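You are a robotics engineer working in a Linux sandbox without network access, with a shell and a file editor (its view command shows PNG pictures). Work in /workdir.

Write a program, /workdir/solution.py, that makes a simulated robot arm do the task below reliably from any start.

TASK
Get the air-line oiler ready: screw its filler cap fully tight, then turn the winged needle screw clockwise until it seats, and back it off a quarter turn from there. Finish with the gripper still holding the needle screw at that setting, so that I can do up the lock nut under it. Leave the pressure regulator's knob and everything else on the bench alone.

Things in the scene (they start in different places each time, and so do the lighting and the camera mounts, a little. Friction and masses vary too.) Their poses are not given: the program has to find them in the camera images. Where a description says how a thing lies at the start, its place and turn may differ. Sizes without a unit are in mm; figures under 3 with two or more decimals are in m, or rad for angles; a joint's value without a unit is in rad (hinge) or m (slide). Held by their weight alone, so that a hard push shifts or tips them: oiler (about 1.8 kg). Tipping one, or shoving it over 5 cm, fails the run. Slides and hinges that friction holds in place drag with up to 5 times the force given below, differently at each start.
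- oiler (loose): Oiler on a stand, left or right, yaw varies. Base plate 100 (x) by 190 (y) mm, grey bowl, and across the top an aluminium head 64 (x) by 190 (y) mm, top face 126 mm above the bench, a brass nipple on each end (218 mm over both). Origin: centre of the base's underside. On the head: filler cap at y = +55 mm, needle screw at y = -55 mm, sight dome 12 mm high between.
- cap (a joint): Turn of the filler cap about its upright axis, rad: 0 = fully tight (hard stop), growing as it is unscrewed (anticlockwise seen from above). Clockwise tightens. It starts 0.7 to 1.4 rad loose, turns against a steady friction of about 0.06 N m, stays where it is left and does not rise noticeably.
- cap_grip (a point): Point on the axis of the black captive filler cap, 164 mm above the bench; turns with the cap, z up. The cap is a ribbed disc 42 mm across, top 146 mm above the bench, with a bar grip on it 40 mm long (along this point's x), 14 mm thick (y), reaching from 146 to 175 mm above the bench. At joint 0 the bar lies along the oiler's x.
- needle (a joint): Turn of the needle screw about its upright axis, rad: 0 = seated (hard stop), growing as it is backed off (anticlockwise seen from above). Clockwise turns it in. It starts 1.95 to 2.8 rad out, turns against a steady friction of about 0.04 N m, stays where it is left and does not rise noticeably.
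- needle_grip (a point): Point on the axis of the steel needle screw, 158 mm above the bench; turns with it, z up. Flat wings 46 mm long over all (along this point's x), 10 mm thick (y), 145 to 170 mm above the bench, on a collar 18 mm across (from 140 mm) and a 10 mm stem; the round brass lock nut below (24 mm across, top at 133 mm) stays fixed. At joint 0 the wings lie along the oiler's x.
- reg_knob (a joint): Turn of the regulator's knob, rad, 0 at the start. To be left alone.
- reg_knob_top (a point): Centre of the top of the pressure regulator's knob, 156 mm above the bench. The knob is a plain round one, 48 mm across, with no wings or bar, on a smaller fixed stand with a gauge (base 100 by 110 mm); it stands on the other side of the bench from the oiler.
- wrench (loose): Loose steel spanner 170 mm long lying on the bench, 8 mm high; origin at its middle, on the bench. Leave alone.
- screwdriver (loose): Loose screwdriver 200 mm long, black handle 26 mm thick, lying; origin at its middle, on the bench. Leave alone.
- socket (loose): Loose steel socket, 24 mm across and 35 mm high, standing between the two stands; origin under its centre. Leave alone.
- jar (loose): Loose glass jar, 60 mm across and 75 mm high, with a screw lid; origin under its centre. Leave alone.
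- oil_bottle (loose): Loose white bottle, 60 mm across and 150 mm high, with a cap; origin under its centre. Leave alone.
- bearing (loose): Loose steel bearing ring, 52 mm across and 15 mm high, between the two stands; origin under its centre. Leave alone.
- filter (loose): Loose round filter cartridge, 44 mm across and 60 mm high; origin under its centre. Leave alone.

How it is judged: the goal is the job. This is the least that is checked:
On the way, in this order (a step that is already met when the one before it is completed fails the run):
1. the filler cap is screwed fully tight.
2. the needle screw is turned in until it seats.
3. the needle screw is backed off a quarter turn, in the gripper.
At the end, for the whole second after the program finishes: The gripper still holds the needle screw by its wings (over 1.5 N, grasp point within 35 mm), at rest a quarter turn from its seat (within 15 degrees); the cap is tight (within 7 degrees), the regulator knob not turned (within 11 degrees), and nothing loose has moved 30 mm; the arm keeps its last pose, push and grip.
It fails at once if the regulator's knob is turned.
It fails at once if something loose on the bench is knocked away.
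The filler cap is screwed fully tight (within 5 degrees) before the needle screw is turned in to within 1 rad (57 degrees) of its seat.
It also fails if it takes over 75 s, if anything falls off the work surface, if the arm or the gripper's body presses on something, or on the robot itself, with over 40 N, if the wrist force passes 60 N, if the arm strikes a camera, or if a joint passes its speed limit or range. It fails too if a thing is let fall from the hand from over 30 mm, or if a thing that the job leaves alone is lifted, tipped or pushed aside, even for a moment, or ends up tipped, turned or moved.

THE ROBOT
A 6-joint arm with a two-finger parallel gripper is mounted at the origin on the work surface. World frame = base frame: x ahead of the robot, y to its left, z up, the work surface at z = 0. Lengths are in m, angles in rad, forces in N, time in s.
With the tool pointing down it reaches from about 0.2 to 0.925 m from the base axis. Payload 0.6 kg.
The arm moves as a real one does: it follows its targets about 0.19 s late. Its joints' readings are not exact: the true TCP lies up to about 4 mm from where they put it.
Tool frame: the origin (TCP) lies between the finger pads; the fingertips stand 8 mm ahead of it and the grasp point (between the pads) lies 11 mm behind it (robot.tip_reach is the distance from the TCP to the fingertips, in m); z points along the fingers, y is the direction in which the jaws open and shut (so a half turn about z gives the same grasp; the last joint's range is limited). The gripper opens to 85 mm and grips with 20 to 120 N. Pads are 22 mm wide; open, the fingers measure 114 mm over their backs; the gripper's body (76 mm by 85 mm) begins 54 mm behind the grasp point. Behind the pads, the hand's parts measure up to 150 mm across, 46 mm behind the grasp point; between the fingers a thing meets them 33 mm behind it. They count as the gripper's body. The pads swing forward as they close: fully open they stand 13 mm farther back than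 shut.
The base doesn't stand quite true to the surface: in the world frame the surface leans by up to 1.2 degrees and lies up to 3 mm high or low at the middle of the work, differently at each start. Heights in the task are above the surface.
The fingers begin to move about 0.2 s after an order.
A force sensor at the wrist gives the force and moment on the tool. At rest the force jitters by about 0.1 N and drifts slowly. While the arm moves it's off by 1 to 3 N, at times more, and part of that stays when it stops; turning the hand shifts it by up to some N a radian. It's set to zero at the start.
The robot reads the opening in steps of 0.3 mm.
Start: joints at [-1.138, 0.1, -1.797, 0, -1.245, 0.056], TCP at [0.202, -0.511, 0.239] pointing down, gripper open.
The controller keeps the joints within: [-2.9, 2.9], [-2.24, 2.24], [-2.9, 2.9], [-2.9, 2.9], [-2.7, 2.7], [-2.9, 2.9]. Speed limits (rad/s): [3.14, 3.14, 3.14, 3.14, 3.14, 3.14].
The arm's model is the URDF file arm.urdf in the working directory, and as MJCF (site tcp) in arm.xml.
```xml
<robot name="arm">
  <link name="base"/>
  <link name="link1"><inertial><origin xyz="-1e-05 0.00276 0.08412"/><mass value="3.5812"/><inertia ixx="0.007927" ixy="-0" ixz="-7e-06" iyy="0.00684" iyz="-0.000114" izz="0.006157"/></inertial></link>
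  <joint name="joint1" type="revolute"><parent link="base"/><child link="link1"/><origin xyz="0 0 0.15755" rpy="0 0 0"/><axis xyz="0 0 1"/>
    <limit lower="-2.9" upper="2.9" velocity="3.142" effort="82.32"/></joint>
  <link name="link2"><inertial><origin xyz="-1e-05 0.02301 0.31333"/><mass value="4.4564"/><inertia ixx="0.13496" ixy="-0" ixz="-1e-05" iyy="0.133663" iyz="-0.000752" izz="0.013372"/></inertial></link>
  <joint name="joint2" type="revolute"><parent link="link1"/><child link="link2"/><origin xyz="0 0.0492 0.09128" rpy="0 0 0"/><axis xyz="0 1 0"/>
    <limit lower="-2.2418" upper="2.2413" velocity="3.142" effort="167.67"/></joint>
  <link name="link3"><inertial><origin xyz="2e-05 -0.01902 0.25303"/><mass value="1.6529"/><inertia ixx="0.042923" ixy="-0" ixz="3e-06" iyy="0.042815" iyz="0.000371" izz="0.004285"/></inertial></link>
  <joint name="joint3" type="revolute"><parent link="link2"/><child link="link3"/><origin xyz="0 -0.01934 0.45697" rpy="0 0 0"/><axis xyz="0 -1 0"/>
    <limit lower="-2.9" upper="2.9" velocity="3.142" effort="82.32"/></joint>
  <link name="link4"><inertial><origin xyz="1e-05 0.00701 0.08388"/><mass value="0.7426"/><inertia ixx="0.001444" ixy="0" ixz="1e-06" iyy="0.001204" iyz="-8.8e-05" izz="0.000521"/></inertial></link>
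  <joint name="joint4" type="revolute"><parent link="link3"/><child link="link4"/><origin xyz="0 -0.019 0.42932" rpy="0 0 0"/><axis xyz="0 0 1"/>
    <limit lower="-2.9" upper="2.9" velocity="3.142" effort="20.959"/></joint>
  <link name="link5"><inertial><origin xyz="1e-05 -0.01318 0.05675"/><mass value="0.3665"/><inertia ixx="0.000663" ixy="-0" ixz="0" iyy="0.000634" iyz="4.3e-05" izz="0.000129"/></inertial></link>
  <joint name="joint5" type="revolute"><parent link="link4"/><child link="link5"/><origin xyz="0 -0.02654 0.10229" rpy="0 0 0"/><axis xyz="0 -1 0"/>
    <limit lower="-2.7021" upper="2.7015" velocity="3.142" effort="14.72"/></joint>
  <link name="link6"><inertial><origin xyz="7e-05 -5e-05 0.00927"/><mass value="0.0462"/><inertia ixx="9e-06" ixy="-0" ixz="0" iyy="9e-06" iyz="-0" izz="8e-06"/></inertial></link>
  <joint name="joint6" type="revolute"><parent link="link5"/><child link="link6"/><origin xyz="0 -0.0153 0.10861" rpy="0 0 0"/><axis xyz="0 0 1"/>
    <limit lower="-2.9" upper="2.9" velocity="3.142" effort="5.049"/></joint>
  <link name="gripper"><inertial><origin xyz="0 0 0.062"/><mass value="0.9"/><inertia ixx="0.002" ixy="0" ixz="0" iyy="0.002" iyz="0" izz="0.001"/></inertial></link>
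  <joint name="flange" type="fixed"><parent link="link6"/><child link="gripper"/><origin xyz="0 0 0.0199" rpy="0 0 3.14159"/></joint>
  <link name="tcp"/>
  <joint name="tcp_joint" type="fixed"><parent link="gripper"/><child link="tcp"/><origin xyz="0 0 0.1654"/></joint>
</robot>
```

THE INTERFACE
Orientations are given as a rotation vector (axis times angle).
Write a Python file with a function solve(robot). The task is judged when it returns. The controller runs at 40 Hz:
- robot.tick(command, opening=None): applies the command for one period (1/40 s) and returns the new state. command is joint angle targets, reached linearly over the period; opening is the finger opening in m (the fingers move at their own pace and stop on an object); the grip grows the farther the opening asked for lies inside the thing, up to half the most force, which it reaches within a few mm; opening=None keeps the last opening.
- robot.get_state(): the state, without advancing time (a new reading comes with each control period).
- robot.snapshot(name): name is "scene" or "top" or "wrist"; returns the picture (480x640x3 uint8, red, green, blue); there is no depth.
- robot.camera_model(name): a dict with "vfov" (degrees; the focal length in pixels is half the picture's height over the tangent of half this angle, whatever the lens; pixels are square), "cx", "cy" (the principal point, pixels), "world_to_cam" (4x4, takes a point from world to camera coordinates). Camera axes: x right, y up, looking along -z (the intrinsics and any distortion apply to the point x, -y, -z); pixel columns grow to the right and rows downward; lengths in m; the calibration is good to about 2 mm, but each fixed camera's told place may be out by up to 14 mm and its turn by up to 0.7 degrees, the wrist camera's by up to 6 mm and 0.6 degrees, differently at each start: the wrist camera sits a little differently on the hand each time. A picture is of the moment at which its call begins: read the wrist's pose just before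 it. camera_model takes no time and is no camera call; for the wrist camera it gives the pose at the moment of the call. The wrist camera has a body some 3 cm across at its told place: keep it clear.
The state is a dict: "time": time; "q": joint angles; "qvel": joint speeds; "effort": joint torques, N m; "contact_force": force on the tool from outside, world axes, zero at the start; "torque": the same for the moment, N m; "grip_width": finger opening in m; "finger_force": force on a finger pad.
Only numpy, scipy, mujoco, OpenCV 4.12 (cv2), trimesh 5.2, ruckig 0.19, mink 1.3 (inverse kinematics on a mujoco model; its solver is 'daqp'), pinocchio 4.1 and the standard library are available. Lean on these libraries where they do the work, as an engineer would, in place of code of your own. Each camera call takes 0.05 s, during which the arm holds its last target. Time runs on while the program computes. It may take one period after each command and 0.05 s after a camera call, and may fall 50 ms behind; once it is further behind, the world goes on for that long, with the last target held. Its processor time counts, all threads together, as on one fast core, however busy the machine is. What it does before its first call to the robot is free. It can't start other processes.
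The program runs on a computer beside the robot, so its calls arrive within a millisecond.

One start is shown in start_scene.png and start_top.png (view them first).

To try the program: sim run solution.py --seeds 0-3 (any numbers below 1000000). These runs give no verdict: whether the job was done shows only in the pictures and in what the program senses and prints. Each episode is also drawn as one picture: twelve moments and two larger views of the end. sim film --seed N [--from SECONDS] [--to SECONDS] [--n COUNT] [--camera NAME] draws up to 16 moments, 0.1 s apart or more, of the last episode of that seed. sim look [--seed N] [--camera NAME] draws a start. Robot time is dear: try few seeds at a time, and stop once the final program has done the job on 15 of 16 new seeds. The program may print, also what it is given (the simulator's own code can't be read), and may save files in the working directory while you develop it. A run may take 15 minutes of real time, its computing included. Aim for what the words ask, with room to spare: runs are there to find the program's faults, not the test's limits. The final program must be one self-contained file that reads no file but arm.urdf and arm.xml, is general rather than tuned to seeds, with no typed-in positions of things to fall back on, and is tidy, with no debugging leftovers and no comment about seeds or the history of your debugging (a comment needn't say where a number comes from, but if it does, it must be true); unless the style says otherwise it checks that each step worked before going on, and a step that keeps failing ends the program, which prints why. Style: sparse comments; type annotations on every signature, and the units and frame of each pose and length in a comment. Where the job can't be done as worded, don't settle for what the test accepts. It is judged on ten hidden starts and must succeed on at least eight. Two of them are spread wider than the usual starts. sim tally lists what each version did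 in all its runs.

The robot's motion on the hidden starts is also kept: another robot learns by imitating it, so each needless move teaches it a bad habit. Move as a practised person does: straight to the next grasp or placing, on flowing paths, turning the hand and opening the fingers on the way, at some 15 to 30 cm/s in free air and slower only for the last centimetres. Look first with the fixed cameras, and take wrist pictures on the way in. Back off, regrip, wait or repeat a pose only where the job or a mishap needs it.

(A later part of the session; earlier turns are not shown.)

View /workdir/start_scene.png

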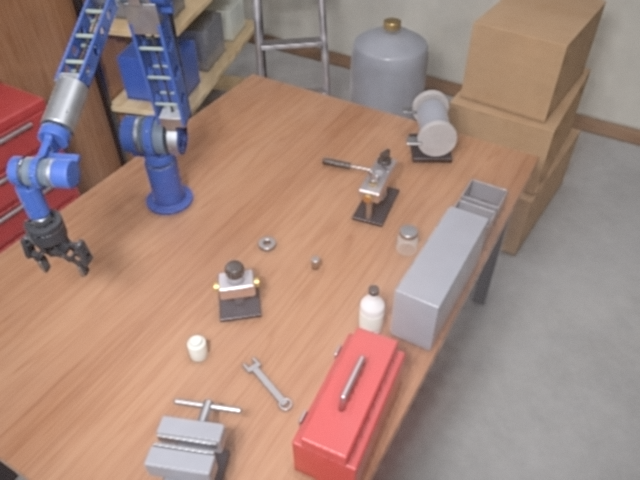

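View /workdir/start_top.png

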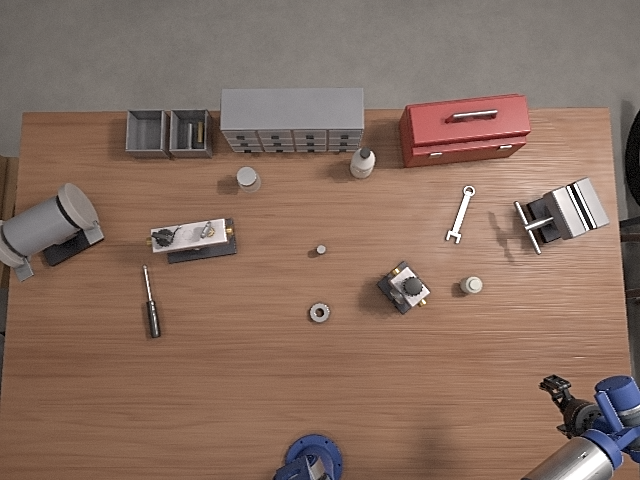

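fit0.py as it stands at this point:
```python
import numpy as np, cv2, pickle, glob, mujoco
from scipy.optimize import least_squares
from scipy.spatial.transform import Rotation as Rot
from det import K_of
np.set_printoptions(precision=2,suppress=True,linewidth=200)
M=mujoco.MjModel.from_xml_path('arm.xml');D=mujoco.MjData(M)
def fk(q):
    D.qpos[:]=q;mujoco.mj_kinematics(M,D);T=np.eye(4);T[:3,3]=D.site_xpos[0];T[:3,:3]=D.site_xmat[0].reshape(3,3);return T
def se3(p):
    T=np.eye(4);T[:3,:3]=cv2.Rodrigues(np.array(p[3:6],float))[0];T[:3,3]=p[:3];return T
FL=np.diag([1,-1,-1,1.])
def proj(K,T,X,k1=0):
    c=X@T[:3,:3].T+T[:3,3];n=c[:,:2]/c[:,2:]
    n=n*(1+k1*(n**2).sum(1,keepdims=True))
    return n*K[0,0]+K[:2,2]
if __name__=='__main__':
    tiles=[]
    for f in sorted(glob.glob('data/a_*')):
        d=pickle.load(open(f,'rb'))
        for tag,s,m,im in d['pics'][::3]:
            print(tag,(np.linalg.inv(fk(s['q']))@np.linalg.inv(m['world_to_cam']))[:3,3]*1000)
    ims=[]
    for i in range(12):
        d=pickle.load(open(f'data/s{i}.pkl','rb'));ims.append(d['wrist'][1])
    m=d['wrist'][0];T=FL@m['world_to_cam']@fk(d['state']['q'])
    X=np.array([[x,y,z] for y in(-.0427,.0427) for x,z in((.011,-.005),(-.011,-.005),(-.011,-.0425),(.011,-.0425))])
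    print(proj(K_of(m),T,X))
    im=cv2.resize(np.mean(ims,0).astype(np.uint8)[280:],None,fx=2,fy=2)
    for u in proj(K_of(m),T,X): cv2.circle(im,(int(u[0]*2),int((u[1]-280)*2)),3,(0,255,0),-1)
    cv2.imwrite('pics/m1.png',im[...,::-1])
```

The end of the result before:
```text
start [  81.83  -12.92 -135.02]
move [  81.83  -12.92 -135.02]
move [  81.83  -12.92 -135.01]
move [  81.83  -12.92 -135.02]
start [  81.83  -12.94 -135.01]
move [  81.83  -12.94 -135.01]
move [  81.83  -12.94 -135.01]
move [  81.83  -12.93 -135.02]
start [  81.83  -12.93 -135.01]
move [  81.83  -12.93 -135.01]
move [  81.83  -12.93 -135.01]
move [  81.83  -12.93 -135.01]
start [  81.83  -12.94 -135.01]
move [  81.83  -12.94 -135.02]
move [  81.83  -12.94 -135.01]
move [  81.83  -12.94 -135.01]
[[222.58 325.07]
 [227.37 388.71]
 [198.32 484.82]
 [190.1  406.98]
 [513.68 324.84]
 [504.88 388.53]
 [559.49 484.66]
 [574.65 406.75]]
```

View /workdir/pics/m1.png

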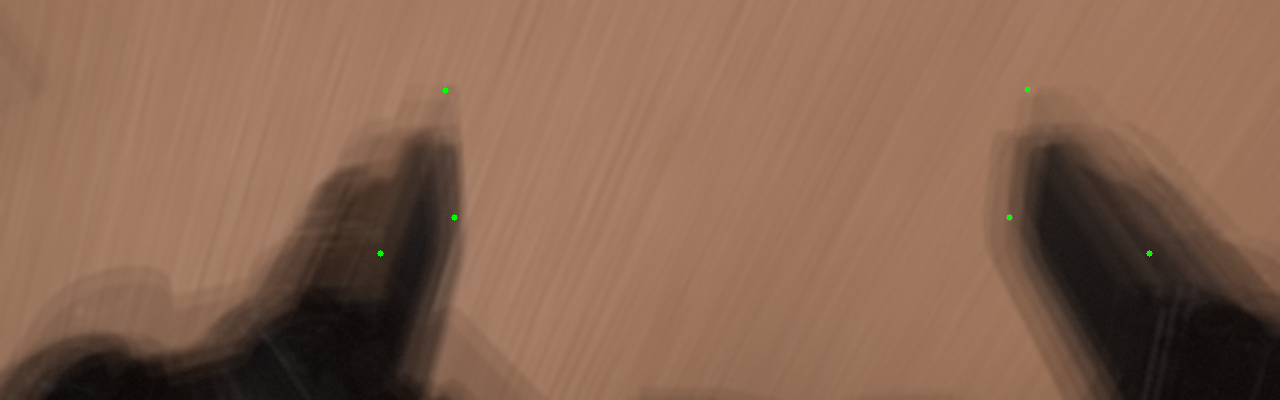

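```bash
cd /workdir; cat > fit1.py <<'E'
from fit0 import *
from scipy.ndimage import map_coordinates
def head_model():
    X=[];N=[]
    for s in(-1,1):
        for y in np.linspace(-.088,.088,24): X.append([s*.032,y,.126]);N.append([s,0,0])
        for x in np.linspace(-.027,.027,12): X.append([x,s*.095,.126]);N.append([0,s,0])
    return np.array(X),np.array(N,float)
HX,HN=head_model()
def search(g,K,T,X,N,rng,k1,sign=-1,thr=4):
    u=proj(K,T,X,k1);tg=proj(K,T,X+1e-3*np.cross(N,[0,0,1]),k1)-u;tg/=np.linalg.norm(tg,axis=1)[:,None]
    n=tg[:,::-1]*[1,-1];n*=np.sign((n*(proj(K,T,X+1e-3*N,k1)-u)).sum(1))[:,None]
    s=np.arange(-rng-1,rng+1.1,.5);P=u[:,None]+s[None,:,None]*n[:,None]
    v=map_coordinates(g,[P[...,1],P[...,0]],order=1,cval=np.nan)
    dv=sign*(v[:,2:]-v[:,:-2]);ok=np.isfinite(dv).all(1);dv=np.nan_to_num(dv);k=dv.argmax(1).clip(1,dv.shape[1]-2);i=np.arange(len(k))
    a,b,c=dv[i,k-1],dv[i,k],dv[i,k+1];off=s[k+1]+.25*(a-c)/np.minimum(a-2*b+c,-1e-6)
    ok&=(b>thr)&(b>=a)&(b>=c)
    return ok,u+off[:,None]*n,n
def run(f,free):
    d=pickle.load(open(f,'rb'));V=[]
    for tag,s,m,im in d['pics'][1:]:
        V.append(dict(K=K_of(m),C=FL@m['world_to_cam']@fk(s['q']),q=s['q'],qv=s['qvel'],g=cv2.GaussianBlur(im.min(2).astype(np.float32),(0,0),1.),im=im))
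    x,y,yaw=d['det']
    p=np.zeros(18);p[6:8]=x,y;p[11]=yaw;p0=p.copy()
    sig=np.array([.004]*3+[.007]*3+[.03,.03,.01,.015,.015,.2]+[.1,.02,.001,.001,.02,1e-6]);sig[12:17]*=np.maximum(free,1e-5)
    def TT(p,v): return v['C']@np.linalg.inv(se3(p[:6]))@np.linalg.inv(fk(v['q']+p[13]*v['qv']))@se3([*p[6:9],p[9],p[10],0])@se3([0,0,0,0,0,p[11]])
    def KK(p,v):
        K=v['K'].copy();K[0,0]*=1+p[16];return K
    XX=lambda p:HX+HN*np.where(HN[:,:1]!=0,p[14],p[15])
    for rng in(30,20,12,6,4,3):
        C=[search(v['g'],KK(p,v),TT(p,v),XX(p),HN,rng,p[12],thr=6) for v in V]
        def res(p,parts=False):
            r=[((proj(KK(p,v),TT(p,v),XX(p),p[12])-u)*n).sum(1)[ok] for v,(ok,u,n) in zip(V,C)]
            if parts:return r
            r=np.concatenate(r);c=rng/5
            return np.r_[np.sign(r)*c*np.sqrt(np.log1p((r/c)**2))/1.5,(p-p0)/sig]
        o=least_squares(res,p,x_scale=sig);p=o.x
    print(f,'cam',p[:3]*1e3,np.degrees(p[3:6]),'oil',(p-p0)[6:9]*1e3,np.degrees((p-p0)[9:12]),'k1,dt,w,l,f',p[12:17]*[1,1e3,1e3,1e3,100])
    print('  sd',np.sqrt(np.diag(np.linalg.inv(o.jac.T@o.jac)))[:12]*([1e3]*3+[57]*3+[1e3]*3+[57]*3))
    print('  med',np.array([np.median(abs(r)) if len(r) else 0 for r in res(p,True)]))
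    T=V[0]['C']@np.linalg.inv(se3(p[:6]))
    X=np.array([[x,y,z] for y in(-.0427,.0427) for x,z in((.011,-.005),(-.011,-.005),(-.011,-.0425),(.011,-.0425))])
    im=cv2.resize(d['pics'][0][3][300:],None,fx=2,fy=2)
    for u in proj(KK(p,V[0]),T,X,p[12]): cv2.circle(im,(int(u[0]*2+.5),int((u[1]-300)*2+.5)),2,(0,255,0),-1)
    return im
if __name__=='__main__':
  for free in([0,0,1,1,0],[1,1,1,1,0],[1,1,1,1,1])[::-1]:
    ims=[run(f,np.array(free)) for f in sorted(glob.glob('data/a_*'))];print()
    if free==[1,1,1,1,0]:cv2.imwrite('pics/m1.png',np.vstack(ims)[...,::-1])
E
python fit1.py
```

View /workdir/pics/m1.png

```text
data/a_428_224.pkl cam [ 4.54 18.69  0.28] [ 0.1  -0.31  1.75] oil [ -6.72 -19.73   1.04] [-0.34 -0.13 -3.49] k1,dt,w,l,f [ -0.07 -10.51  -1.65   1.72  -2.97]
  sd [1.25 0.44 3.74 0.14 0.17 0.1  1.35 0.88 4.76 0.41 0.62 0.14]
  med [0.   0.62 0.27 0.33 0.28 0.21 0.24 0.32 1.22 2.29 0.23]
data/a_476_256.pkl cam [ 5.   -2.3   1.04] [-0.62  0.31  0.63] oil [-14.37  -1.71   5.9 ] [ 0.75 -0.34  3.81] k1,dt,w,l,f [-0.01 -1.66 -2.58 -2.2   0.05]
  sd [0.8  0.26 3.72 0.1  0.11 0.07 1.12 0.47 4.09 0.22 0.52 0.1 ]
  med [0.   0.21 0.26 0.18 0.28 0.3  0.32 0.3  0.49 0.34 0.29]
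data/a_504_-291.pkl cam [ 3.17 -0.08 -0.54] [-0.34 -0.2   0.12] oil [-1.47 15.24 -3.36] [0.06 0.22 1.28] k1,dt,w,l,f [ 0.   -1.92 -2.71 -2.12 -0.13]
  sd [0.74 0.33 3.72 0.11 0.11 0.15 1.11 0.55 4.08 0.24 0.51 0.15]
  med [0.15 0.3  0.26 0.16 0.23 0.21 0.27 0.27 0.33 0.57 0.45]
data/a_592_-251.pkl cam [3.74 3.75 0.38] [-0.13 -0.2   0.28] oil [ 5.39 -7.62  2.33] [-0.49 -0.94 -0.34] k1,dt,w,l,f [-0.01  4.11 -3.18  3.59  1.02]
  sd [0.94 0.5  3.73 0.13 0.14 0.28 1.09 0.92 4.29 0.42 0.51 0.29]
  med [0.   0.17 0.16 0.19 0.19 0.19 0.26 0.26 0.42 0.4  0.27]

data/a_428_224.pkl cam [ 7.6  18.63 -0.85] [ 0.06 -0.48  1.8 ] oil [ -6.67 -19.15  -5.87] [-0.23 -0.22 -3.56] k1,dt,w,l,f [-0.06 -8.7  -1.72  1.4  -0.  ]
  sd [0.79 0.47 3.72 0.14 0.17 0.1  1.37 0.85 3.93 0.4  0.63 0.14]
  med [0.   0.65 0.33 0.42 0.36 0.27 0.26 0.39 1.13 3.18 0.24]
data/a_476_256.pkl cam [ 4.95 -2.3   1.06] [-0.62  0.32  0.63] oil [-14.38  -1.7    6.01] [ 0.75 -0.34  3.81] k1,dt,w,l,f [-0.01 -1.64 -2.58 -2.2   0.  ]
  sd [0.51 0.26 3.71 0.1  0.1  0.07 1.11 0.46 3.78 0.21 0.52 0.1 ]
  med [0.   0.21 0.26 0.18 0.27 0.29 0.33 0.31 0.49 0.34 0.29]
data/a_504_-291.pkl cam [ 3.25 -0.09 -0.58] [-0.34 -0.19  0.12] oil [-1.45 15.27 -3.61] [0.07 0.21 1.28] k1,dt,w,l,f [ 0.   -1.92 -2.72 -2.13 -0.  ]
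  sd [0.51 0.33 3.71 0.1  0.11 0.15 1.11 0.54 3.76 0.24 0.51 0.15]
  med [0.15 0.3  0.26 0.16 0.22 0.2  0.27 0.27 0.34 0.58 0.45]
data/a_592_-251.pkl cam [2.87 3.8  0.62] [-0.13 -0.24  0.38] oil [ 5.4  -8.    3.96] [-0.28 -0.73 -0.46] k1,dt,w,l,f [-0.01  3.3  -3.09  4.4   0.  ]
  sd [0.54 0.48 3.72 0.13 0.15 0.27 1.13 1.01 3.8  0.45 0.53 0.29]
  med [0.   0.13 0.18 0.22 0.3  0.25 0.34 0.33 0.51 0.34 0.34]

data/a_428_224.pkl cam [ 6.76 18.59 -0.62] [ 0.02 -0.57  2.14] oil [ -6.48 -17.77  -4.09] [-0.05 -0.37 -3.84] k1,dt,w,l,f [-0.   -0.   -2.11  0.14 -0.  ]
  sd [0.67 0.45 3.71 0.14 0.17 0.1  1.26 0.81 3.76 0.38 0.58 0.13]
  med [0.   0.96 0.44 0.31 0.33 0.37 0.46 0.42 2.59 0.5  0.36]
data/a_476_256.pkl cam [ 4.65 -2.3   1.04] [-0.64  0.31  0.7 ] oil [-14.51  -1.62   6.34] [ 0.73 -0.32  3.75] k1,dt,w,l,f [-0.   -0.   -2.63 -2.47  0.  ]
  sd [0.4  0.26 3.71 0.1  0.1  0.07 1.07 0.45 3.73 0.21 0.5  0.09]
  med [0.   0.26 0.25 0.18 0.3  0.31 0.38 0.31 0.42 0.46 0.38]
data/a_504_-291.pkl cam [ 2.75 -0.03 -0.51] [-0.35 -0.21  0.27] oil [-1.85 14.53 -2.96] [-0.21  0.33  1.15] k1,dt,w,l,f [ 0.   -0.   -2.78 -2.41  0.  ]
  sd [0.44 0.33 3.71 0.1  0.11 0.15 1.08 0.53 3.73 0.23 0.5  0.15]
  med [0.16 0.35 0.21 0.18 0.19 0.22 0.35 0.29 0.34 0.49 0.5 ]
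data/a_592_-251.pkl cam [3.84 3.84 0.23] [-0.16 -0.11  0.52] oil [ 4.58 -8.31  1.38] [-0.38 -0.24 -0.7 ] k1,dt,w,l,f [-0.    0.   -2.87  5.1   0.  ]
  sd [0.5  0.44 3.71 0.13 0.14 0.23 0.96 1.03 3.75 0.44 0.45 0.24]
  med [0.   0.71 0.26 0.22 0.3  0.24 0.28 0.31 0.91 0.34 0.52]
```

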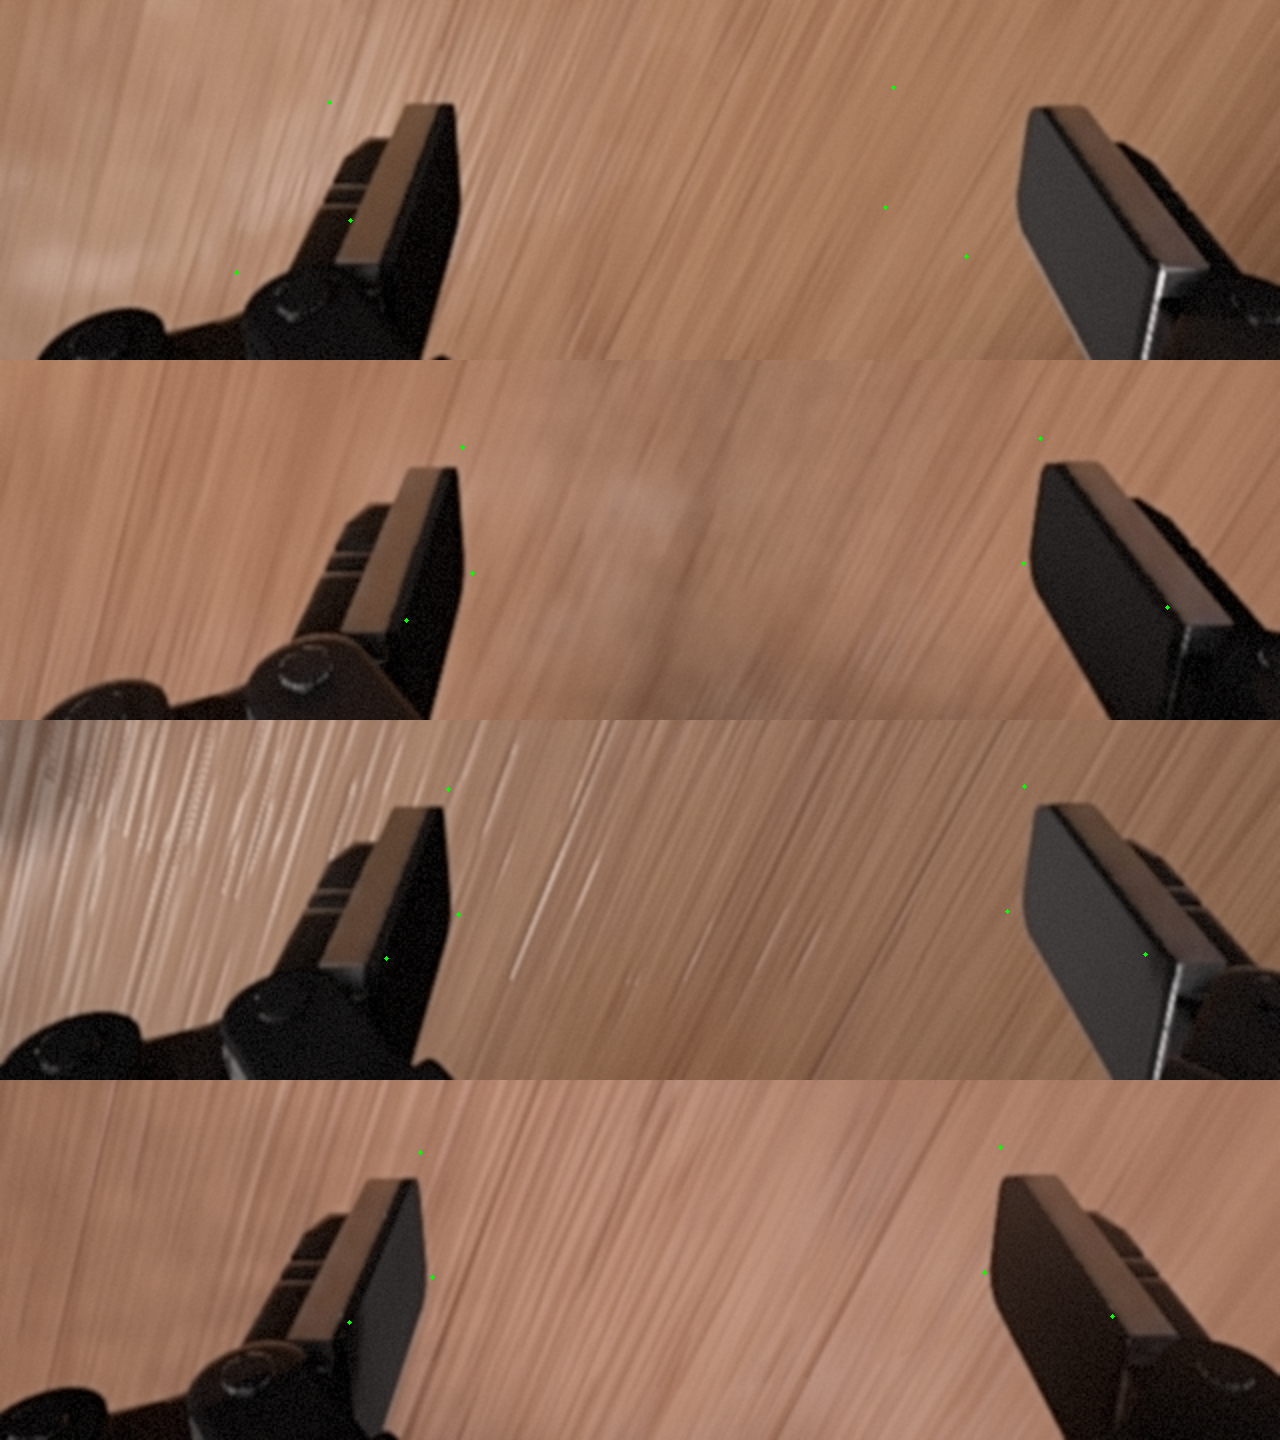

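```bash
cd /workdir; mkdir -p looks; time (for s in $(seq 100 159); do p=$(sim look --seed $s --camera top | awk '{print $2}'); mv $p looks/t$s.png; done); ls looks | wc -l
```

```bash
cd /workdir; cat > pad.py <<'E'
from fit0 import *
ims=[]
for i in range(12):
    d=pickle.load(open(f'data/s{i}.pkl','rb'));im=d['wrist'][1]
    g=cv2.GaussianBlur(im[...,0].astype(np.float32),(0,0),1)
    print(i,[int(x) for x in g[340:400:12,200:260:6].ravel()[-10:]])
    ims.append(np.hstack([im[310:480,160:260,0],im[310:480,480:620,0]]))
cv2.imwrite('pics/m1.png',cv2.resize(np.vstack([np.hstack(ims[r*4:r*4+4]) for r in range(3)]),None,fx=2,fy=2))
E
python pad.py
```

View /workdir/pics/m1.png

```text
60

real	5m31.343s
user	0m2.927s
sys	0m1.632s
```

```text
0 [107, 98, 31, 9, 12, 52, 168, 172, 173, 172]
1 [45, 48, 98, 172, 176, 171, 153, 174, 183, 174]
2 [101, 52, 15, 13, 14, 136, 172, 171, 179, 177]
3 [22, 5, 10, 6, 53, 152, 149, 154, 156, 158]
4 [32, 53, 69, 80, 83, 155, 158, 165, 163, 156]
5 [24, 27, 19, 16, 12, 144, 193, 189, 196, 182]
6 [87, 14, 73, 75, 77, 134, 152, 158, 166, 156]
7 [17, 16, 13, 25, 143, 147, 151, 141, 143, 151]
8 [42, 37, 33, 70, 137, 141, 146, 142, 144, 144]
9 [105, 54, 43, 43, 42, 44, 168, 178, 179, 168]
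10 [35, 34, 39, 161, 171, 157, 176, 187, 177, 171]
11 [95, 89, 16, 6, 20, 49, 160, 159, 155, 159]
```

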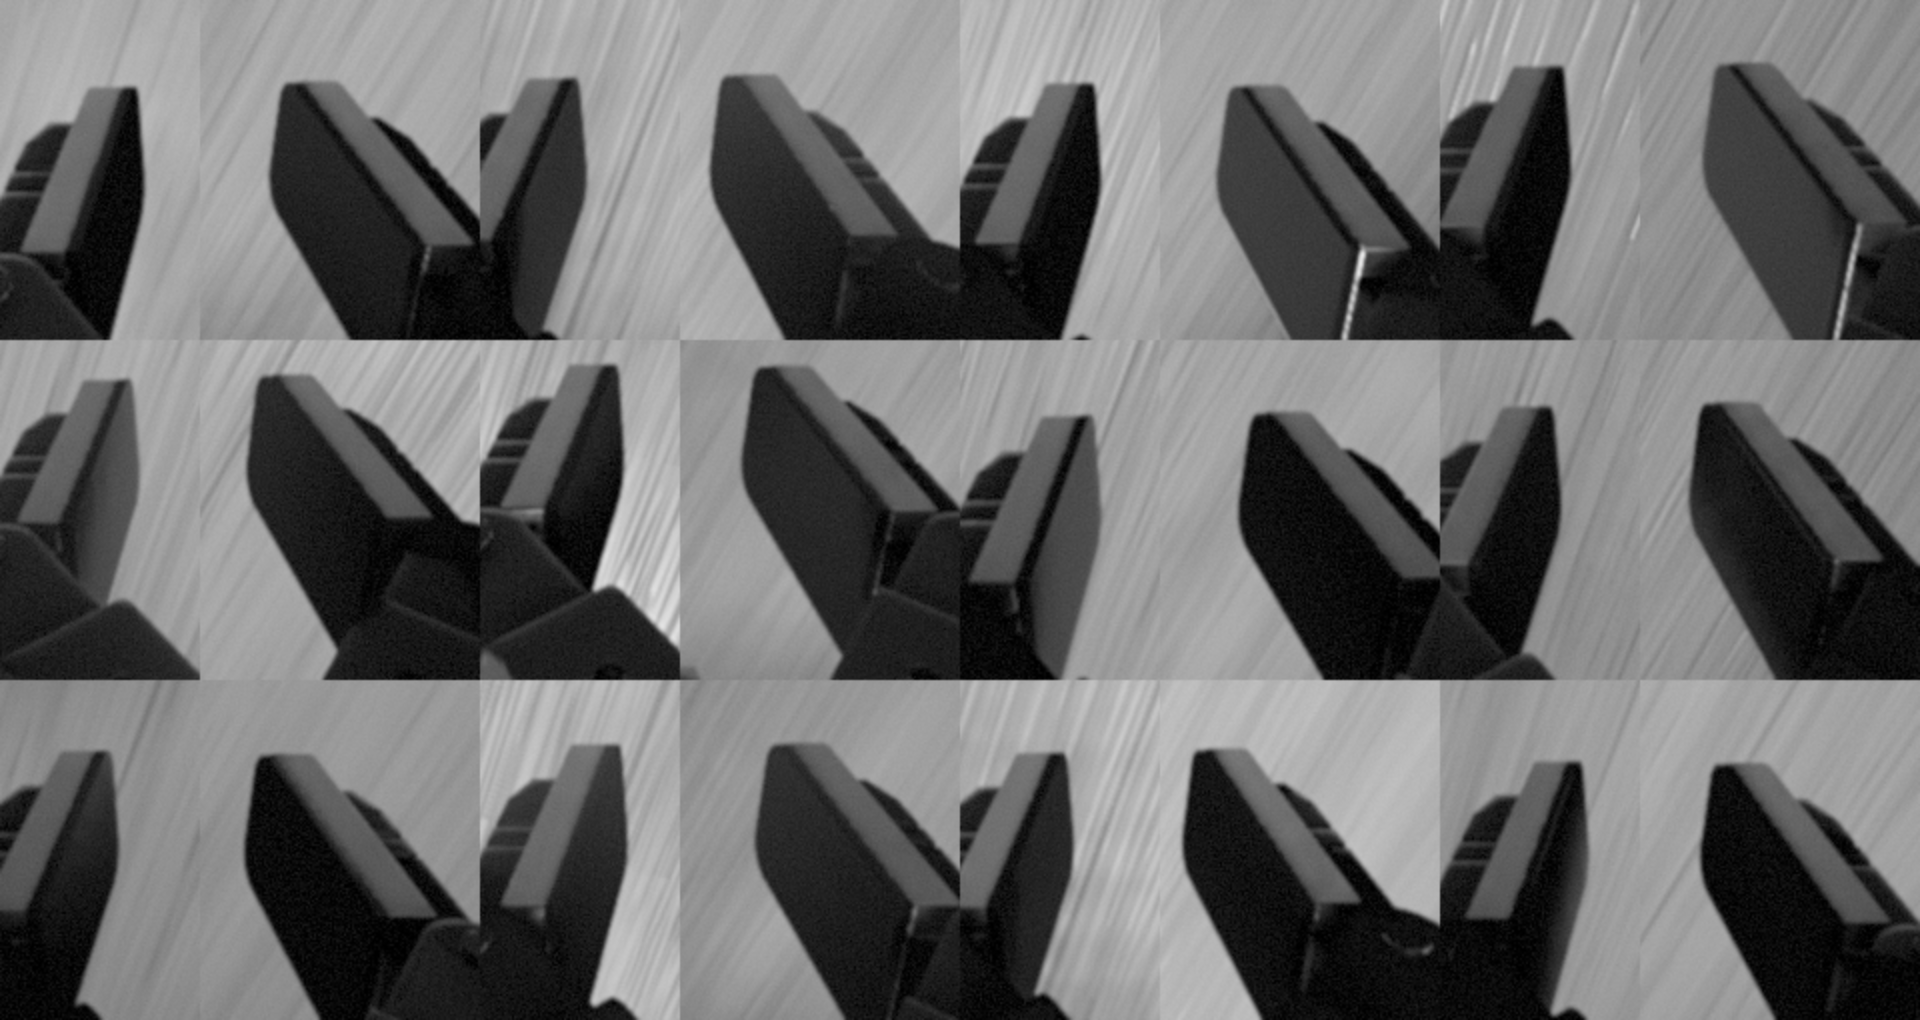

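```bash
cd /workdir; cat > p1.py <<'E'
"""Tighten the oiler's filler cap, seat its needle screw, back it off a quarter turn and hold it.

Lengths are in m, angles in rad, forces in N, times in s. Frames: world (the arm's base), tool
(the TCP) and oiler (centre of the base plate's underside, cap towards +y).
"""
from __future__ import annotations

from dataclasses import dataclass
from typing import Any, Callable

import cv2
import mujoco
import numpy as np
import ruckig
from scipy.ndimage import map_coordinates
from scipy.spatial.transform import Rotation

cv2.setNumThreads(1)

DT = 0.025  # s
HEAD_TOP = 0.126  # m, oiler frame
HEAD_HALF = (0.0295, 0.0927)  # m, oiler x and y: the head's top face inside its rounded edges
PAD_HALF_WIDTH = 0.011  # m, tool x
PAD_TIP = -0.0070  # m, tool z: where the open pads are seen to end
PAD_CORNER = 0.0100  # m, tool x: where the pads' rounded front corners are seen


class StepFailed(Exception):
    """A step of the job did not work."""


@dataclass(frozen=True)
class Screw:
    name: str
    y: float  # m, oiler frame: place of the axis
    top: float  # m, oiler frame: height of the grip's top
    grasp: float  # m, oiler frame: height of the TCP when gripping
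    thickness: float  # m, across the grip
    straight: float  # m, half length of the grip's straight top edges
    loose: tuple[float, float]  # rad, range of the turn at the start


CAP = Screw("filler cap", 0.055, 0.175, 0.162, 0.014, 0.018, (0.7, 1.4))
NEEDLE = Screw("needle screw", -0.055, 0.170, 0.159, 0.010, 0.018, (1.95, 2.8))


def rigid(shift: Any, rotvec: Any) -> np.ndarray:
    """4x4 transform from a shift (m) and a rotation vector (rad)."""
    out = np.eye(4)
    out[:3, :3] = cv2.Rodrigues(np.asarray(rotvec, float))[0]
    out[:3, 3] = shift
    return out


def project(camera: np.ndarray, points: np.ndarray) -> np.ndarray:
    """Pixels of points (m, in the frame that the 3x4 camera matrix takes)."""
    h = points @ camera[:, :3].T + camera[:, 3]
    return h[..., :2] / h[..., 2:]


def camera_matrix(model: dict) -> np.ndarray:
    """3x4 matrix from world points (m) to pixels."""
    f = 240 / np.tan(np.radians(model["vfov"]) / 2)
    lens = np.array([[f, 0, model["cx"]], [0, f, model["cy"]], [0, 0, 1]])
    return lens @ np.diag([1.0, -1.0, -1.0]) @ np.asarray(model["world_to_cam"])[:3]


def sample(image: np.ndarray, pixels: np.ndarray) -> np.ndarray:
    """Interpolated values at pixels (column, row); NaN outside the picture."""
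    return map_coordinates(image, [pixels[..., 1], pixels[..., 0]], order=1, cval=np.nan)


def whiteness(picture: np.ndarray, blur: float) -> np.ndarray:
    """The darkest colour channel, in which bare metal stands out from wood; blur in pixels."""
    red, green, blue = cv2.split(picture)
    return cv2.GaussianBlur(cv2.min(cv2.min(red, green), blue).astype(np.float32), (0, 0), blur)


class HeadSearch:
    """Template search for the bright head with its dark cap, on a map of a level plane."""

    def __init__(self, cell: float, yaws: np.ndarray) -> None:  # cell: m; yaws: rad
        self.cell, self.yaws = cell, yaws
        n = int(0.125 / cell)
        u, v = np.meshgrid(*[np.arange(-n, n + 1) * cell] * 2)
        self.parts = [self._parts(np.cos(a) * u + np.sin(a) * v, np.cos(a) * v - np.sin(a) * u)
                      for a in yaws]
        self.kernels = [(0.5 * (p["cap_half"] + p["needle_half"]) - 0.3 * p["cap"]
                         - 0.2 * (p["front"] + p["back"]) - 0.15 * (p["left"] + p["right"]))
                        for p in self.parts]

    @staticmethod
    def _parts(x: np.ndarray, y: np.ndarray) -> dict[str, np.ndarray]:
        """Averaging masks over the points x, y (m, oiler frame)."""
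        to_cap, to_needle = np.hypot(x, y - CAP.y), np.hypot(x, y - NEEDLE.y)
        face = (abs(x) < 0.028) & (abs(y) < 0.091) & (to_cap > 0.026) & (to_needle > 0.016)
        side = (abs(abs(x) - 0.041) < 0.008) & (abs(y) < 0.095)
        end = (abs(abs(y) - 0.105) < 0.009) & (abs(x) < 0.034)
        masks = {"cap_half": face & (y > 0), "needle_half": face & (y <= 0), "cap": to_cap < 0.018,
                 "front": side & (x > 0), "back": side & (x < 0),
                 "left": end & (y > 0), "right": end & (y < 0)}
        return {name: (mask / mask.sum()).astype(np.float32) for name, mask in masks.items()}

    def best(self, picture: np.ndarray, camera: np.ndarray, xs: tuple[float, float],
             ys: tuple[float, float]) -> tuple[np.ndarray, float]:
        """The likeliest (x, y, yaw) within the bounds (m, camera matrix's frame), and its score."""
        n = len(self.kernels[0]) // 2
        x0, y0 = xs[0] - n * self.cell, ys[0] - n * self.cell
        size = [int((high - low) / self.cell) + 2 * n + 1 for low, high in (xs, ys)]
        plane = np.array([[self.cell, 0, x0], [0, self.cell, y0], [0, 0, HEAD_TOP], [0, 0, 1]])
        flat = cv2.warpPerspective(whiteness(picture, 1.0), camera @ plane, size,
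                                   flags=cv2.INTER_LINEAR | cv2.WARP_INVERSE_MAP,
                                   borderMode=cv2.BORDER_REPLICATE)
        flat = np.log(flat + 20)
        scores = np.array([cv2.matchTemplate(flat, k, cv2.TM_CCORR) for k in self.kernels])
        peaks, turns = scores.max(0), scores.argmax(0)
        found = []
        for _ in range(8):
            row, col = map(int, np.unravel_index(peaks.argmax(), peaks.shape))
            k = turns[row, col]
            patch = flat[row:row + 2 * n + 1, col:col + 2 * n + 1]
            mean = {name: float((mask * patch).sum()) for name, mask in self.parts[k].items()}
            face = min(mean.pop("cap_half"), mean.pop("needle_half"))
            # The head is brighter than each of its neighbours; clutter only beats some of them.
            score = 0.5 * (scores[k, row, col] + face - max(mean.values()))
            found.append((np.array([xs[0] + col * self.cell, ys[0] + row * self.cell, self.yaws[k]]),
                          float(score)))
            cv2.circle(peaks, (col, row), int(0.05 / self.cell), -np.inf, -1)
        self.found = found
        return max(found, key=lambda candidate: candidate[1])
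E
cat > t1.py <<'E'
from p1 import *
import pickle,time,glob
np.set_printoptions(precision=3,suppress=True,linewidth=200)
S=HeadSearch(.006,np.radians(np.arange(-180,180,9)))
D=[pickle.load(open(f'data/s{i}.pkl','rb'))['top'] for i in range(12)]
m=dict(D[0][0]);m['world_to_cam']=np.mean([d[0]['world_to_cam'] for d in D],0)
D+=[(m,cv2.imread(f)[...,::-1].copy()) for f in sorted(glob.glob('looks/*'))]
tiles=[]
for i,(m,im) in enumerate(D):
    t=time.process_time();P=camera_matrix(m);b,s=S.best(im,P,(.25,.85),(-.6,.6));t=time.process_time()-t
    o=max([c for c in S.found if np.linalg.norm(c[0][:2]-b[:2])>.01],key=lambda c:c[1])
    print(i,b[:2],round(np.degrees(b[2])),round(s,2),'| next',o[0][:2],round(o[1],2),round(t,3))
    T=P@rigid([*b[:2],0],[0,0,b[2]]);im=im.copy()
    c=project(T,np.array([[0,0,.126],[0,.055,.15],[0,-.055,.15]])).astype(int)
    cv2.circle(im,c[1],2,(0,255,0),-1);cv2.circle(im,c[2],2,(255,0,0),-1)
    tiles.append(im[c[0,1]-60:c[0,1]+60,c[0,0]-60:c[0,0]+60])
cv2.imwrite('pics/m1.png',np.vstack([np.hstack(tiles[r*12:r*12+12]) for r in range(6)])[...,::-1])
E
python t1.py
```

View /workdir/pics/m1.png

```text
0 [0.478 0.252] -9 0.61 | next [0.466 0.198] 0.41 0.159
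1 [ 0.592 -0.252] 36 0.53 | next [ 0.628 -0.288] 0.28 0.179
2 [0.43  0.228] -18 0.61 | next [0.412 0.168] 0.3 0.091
3 [ 0.502 -0.294] 9 0.57 | next [ 0.508 -0.342] 0.33 0.095
4 [0.646 0.084] -27 0.56 | next [0.622 0.03 ] 0.44 0.087
5 [ 0.502 -0.264] -45 0.59 | next [ 0.466 -0.3  ] 0.39 0.086
6 [0.43  0.222] 9 0.51 | next [0.448 0.162] 0.4 0.09
7 [ 0.616 -0.198] -18 0.56 | next [ 0.604 -0.252] 0.3 0.088
8 [0.538 0.24 ] 27 0.63 | next [0.562 0.192] 0.44 0.087
9 [ 0.652 -0.114] 36 0.53 | next [ 0.682 -0.156] 0.32 0.088
10 [0.586 0.186] -27 0.5 | next [0.556 0.138] 0.35 0.091
11 [0.544 0.15 ] -63 0.51 | next [0.496 0.126] 0.26 0.084
12 [0.598 0.234] -27 0.48 | next [0.574 0.186] 0.36 0.078
13 [ 0.478 -0.126] -9 0.64 | next [ 0.472 -0.18 ] 0.41 0.087
14 [0.472 0.24 ] 0 0.6 | next [0.472 0.18 ] 0.41 0.082
15 [ 0.658 -0.192] 18 0.69 | next [ 0.682 -0.246] 0.4 0.093
16 [0.586 0.132] -36 0.5 | next [0.55  0.078] 0.32 0.094
17 [0.526 0.138] -18 0.65 | next [0.508 0.084] 0.34 0.088
18 [0.514 0.204] 45 0.67 | next [0.556 0.162] 0.34 0.084
19 [0.514 0.192] 9 0.63 | next [0.526 0.138] 0.4 0.084
20 [0.472 0.162] -27 0.66 | next [0.448 0.114] 0.42 0.074
21 [ 0.634 -0.126] 9 0.67 | next [ 0.64 -0.18] 0.4 0.074
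22 [ 0.628 -0.132] 27 0.58 | next [ 0.646 -0.186] 0.35 0.075
23 [0.586 0.144] 18 0.51 | next [0.604 0.09 ] 0.42 0.071
24 [0.58  0.228] -27 0.54 | next [0.556 0.18 ] 0.4 0.085
25 [0.43  0.096] 0 0.46 | next [0.436 0.042] 0.27 0.075
26 [ 0.556 -0.216] 18 0.62 | next [ 0.574 -0.27 ] 0.38 0.073
27 [ 0.466 -0.192] 36 0.49 | next [ 0.502 -0.24 ] 0.34 0.077
28 [0.46  0.312] 36 0.58 | next [0.496 0.264] 0.27 0.084
29 [0.532 0.192] -18 0.6 | next [0.514 0.138] 0.39 0.077
30 [ 0.46  -0.312] -27 0.71 | next [ 0.436 -0.366] 0.45 0.073
31 [0.664 0.096] -36 0.64 | next [0.634 0.048] 0.35 0.059
32 [0.604 0.144] 0 0.61 | next [0.598 0.09 ] 0.38 0.055
33 [0.61  0.078] 18 0.65 | next [0.628 0.024] 0.38 0.062
34 [0.544 0.054] -18 0.61 | next [0.526 0.   ] 0.33 0.064
35 [ 0.406 -0.27 ] -36 0.53 | next [ 0.37  -0.312] 0.28 0.073
36 [ 0.46  -0.138] 27 0.62 | next [ 0.484 -0.186] 0.41 0.073
37 [0.478 0.294] 18 0.62 | next [0.496 0.234] 0.23 0.079
38 [0.412 0.282] 27 0.63 | next [0.436 0.228] 0.45 0.078
39 [0.508 0.21 ] 36 0.48 | next [0.538 0.162] 0.33 0.066
40 [ 0.568 -0.06 ] -9 0.73 | next [ 0.556 -0.114] 0.43 0.068
41 [ 0.49  -0.126] 36 0.54 | next [ 0.52  -0.168] 0.36 0.055
42 [ 0.478 -0.204] -27 0.54 | next [ 0.454 -0.252] 0.35 0.07
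43 [0.598 0.078] -36 0.45 | next [0.568 0.018] 0.32 0.074
44 [ 0.556 -0.27 ] 18 0.65 | next [ 0.58 -0.33] 0.37 0.074
45 [0.49  0.084] -9 0.38 | next [0.484 0.036] 0.26 0.08
46 [ 0.58  -0.162] 18 0.61 | next [ 0.598 -0.216] 0.37 0.086
47 [0.532 0.054] 9 0.47 | next [0.538 0.   ] 0.3 0.103
48 [0.646 0.222] -9 0.55 | next [0.64  0.162] 0.39 0.096
49 [0.49  0.126] 27 0.61 | next [0.52  0.078] 0.38 0.096
50 [0.574 0.144] 36 0.51 | next [0.604 0.102] 0.31 0.12
51 [0.49  0.288] -36 0.45 | next [0.46  0.246] 0.33 0.118
52 [0.592 0.18 ] -18 0.67 | next [0.568 0.126] 0.42 0.111
53 [ 0.574 -0.282] -36 0.66 | next [ 0.538 -0.33 ] 0.45 0.031
54 [ 0.52 -0.24] 27 0.52 | next [ 0.544 -0.294] 0.37 0.041
55 [0.604 0.168] 18 0.54 | next [0.622 0.108] 0.3 0.035
56 [ 0.514 -0.174] -27 0.67 | next [ 0.49  -0.222] 0.33 0.036
57 [0.43  0.078] -9 0.58 | next [0.418 0.024] 0.36 0.027
58 [0.598 0.204] -27 0.53 | next [0.574 0.15 ] 0.33 0.03
59 [ 0.574 -0.33 ] -9 0.69 | next [ 0.562 -0.384] 0.37 0.029
60 [ 0.514 -0.084] 18 0.58 | next [ 0.526 -0.138] 0.35 0.025
61 [0.418 0.204] 9 0.56 | next [0.43 0.15] 0.36 0.028
62 [0.502 0.234] -9 0.6 | next [0.496 0.18 ] 0.46 0.027
63 [ 0.424 -0.186] 0 0.51 | next [ 0.424 -0.24 ] 0.33 0.029
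64 [ 0.652 -0.186] 27 0.6 | next [ 0.676 -0.24 ] 0.39 0.025
65 [0.7   0.126] 9 0.42 | next [0.706 0.072] 0.32 0.024
66 [0.478 0.282] 0 0.54 | next [0.478 0.222] 0.31 0.028
67 [0.52  0.288] 18 0.64 | next [0.538 0.228] 0.36 0.034
68 [ 0.574 -0.294] -54 0.66 | next [ 0.532 -0.324] 0.48 0.039
69 [ 0.424 -0.06 ] 9 0.62 | next [ 0.436 -0.12 ] 0.42 0.035
70 [ 0.508 -0.156] -18 0.53 | next [ 0.49 -0.21] 0.32 0.054
71 [ 0.592 -0.114] -9 0.54 | next [ 0.574 -0.174] 0.31 0.034
```

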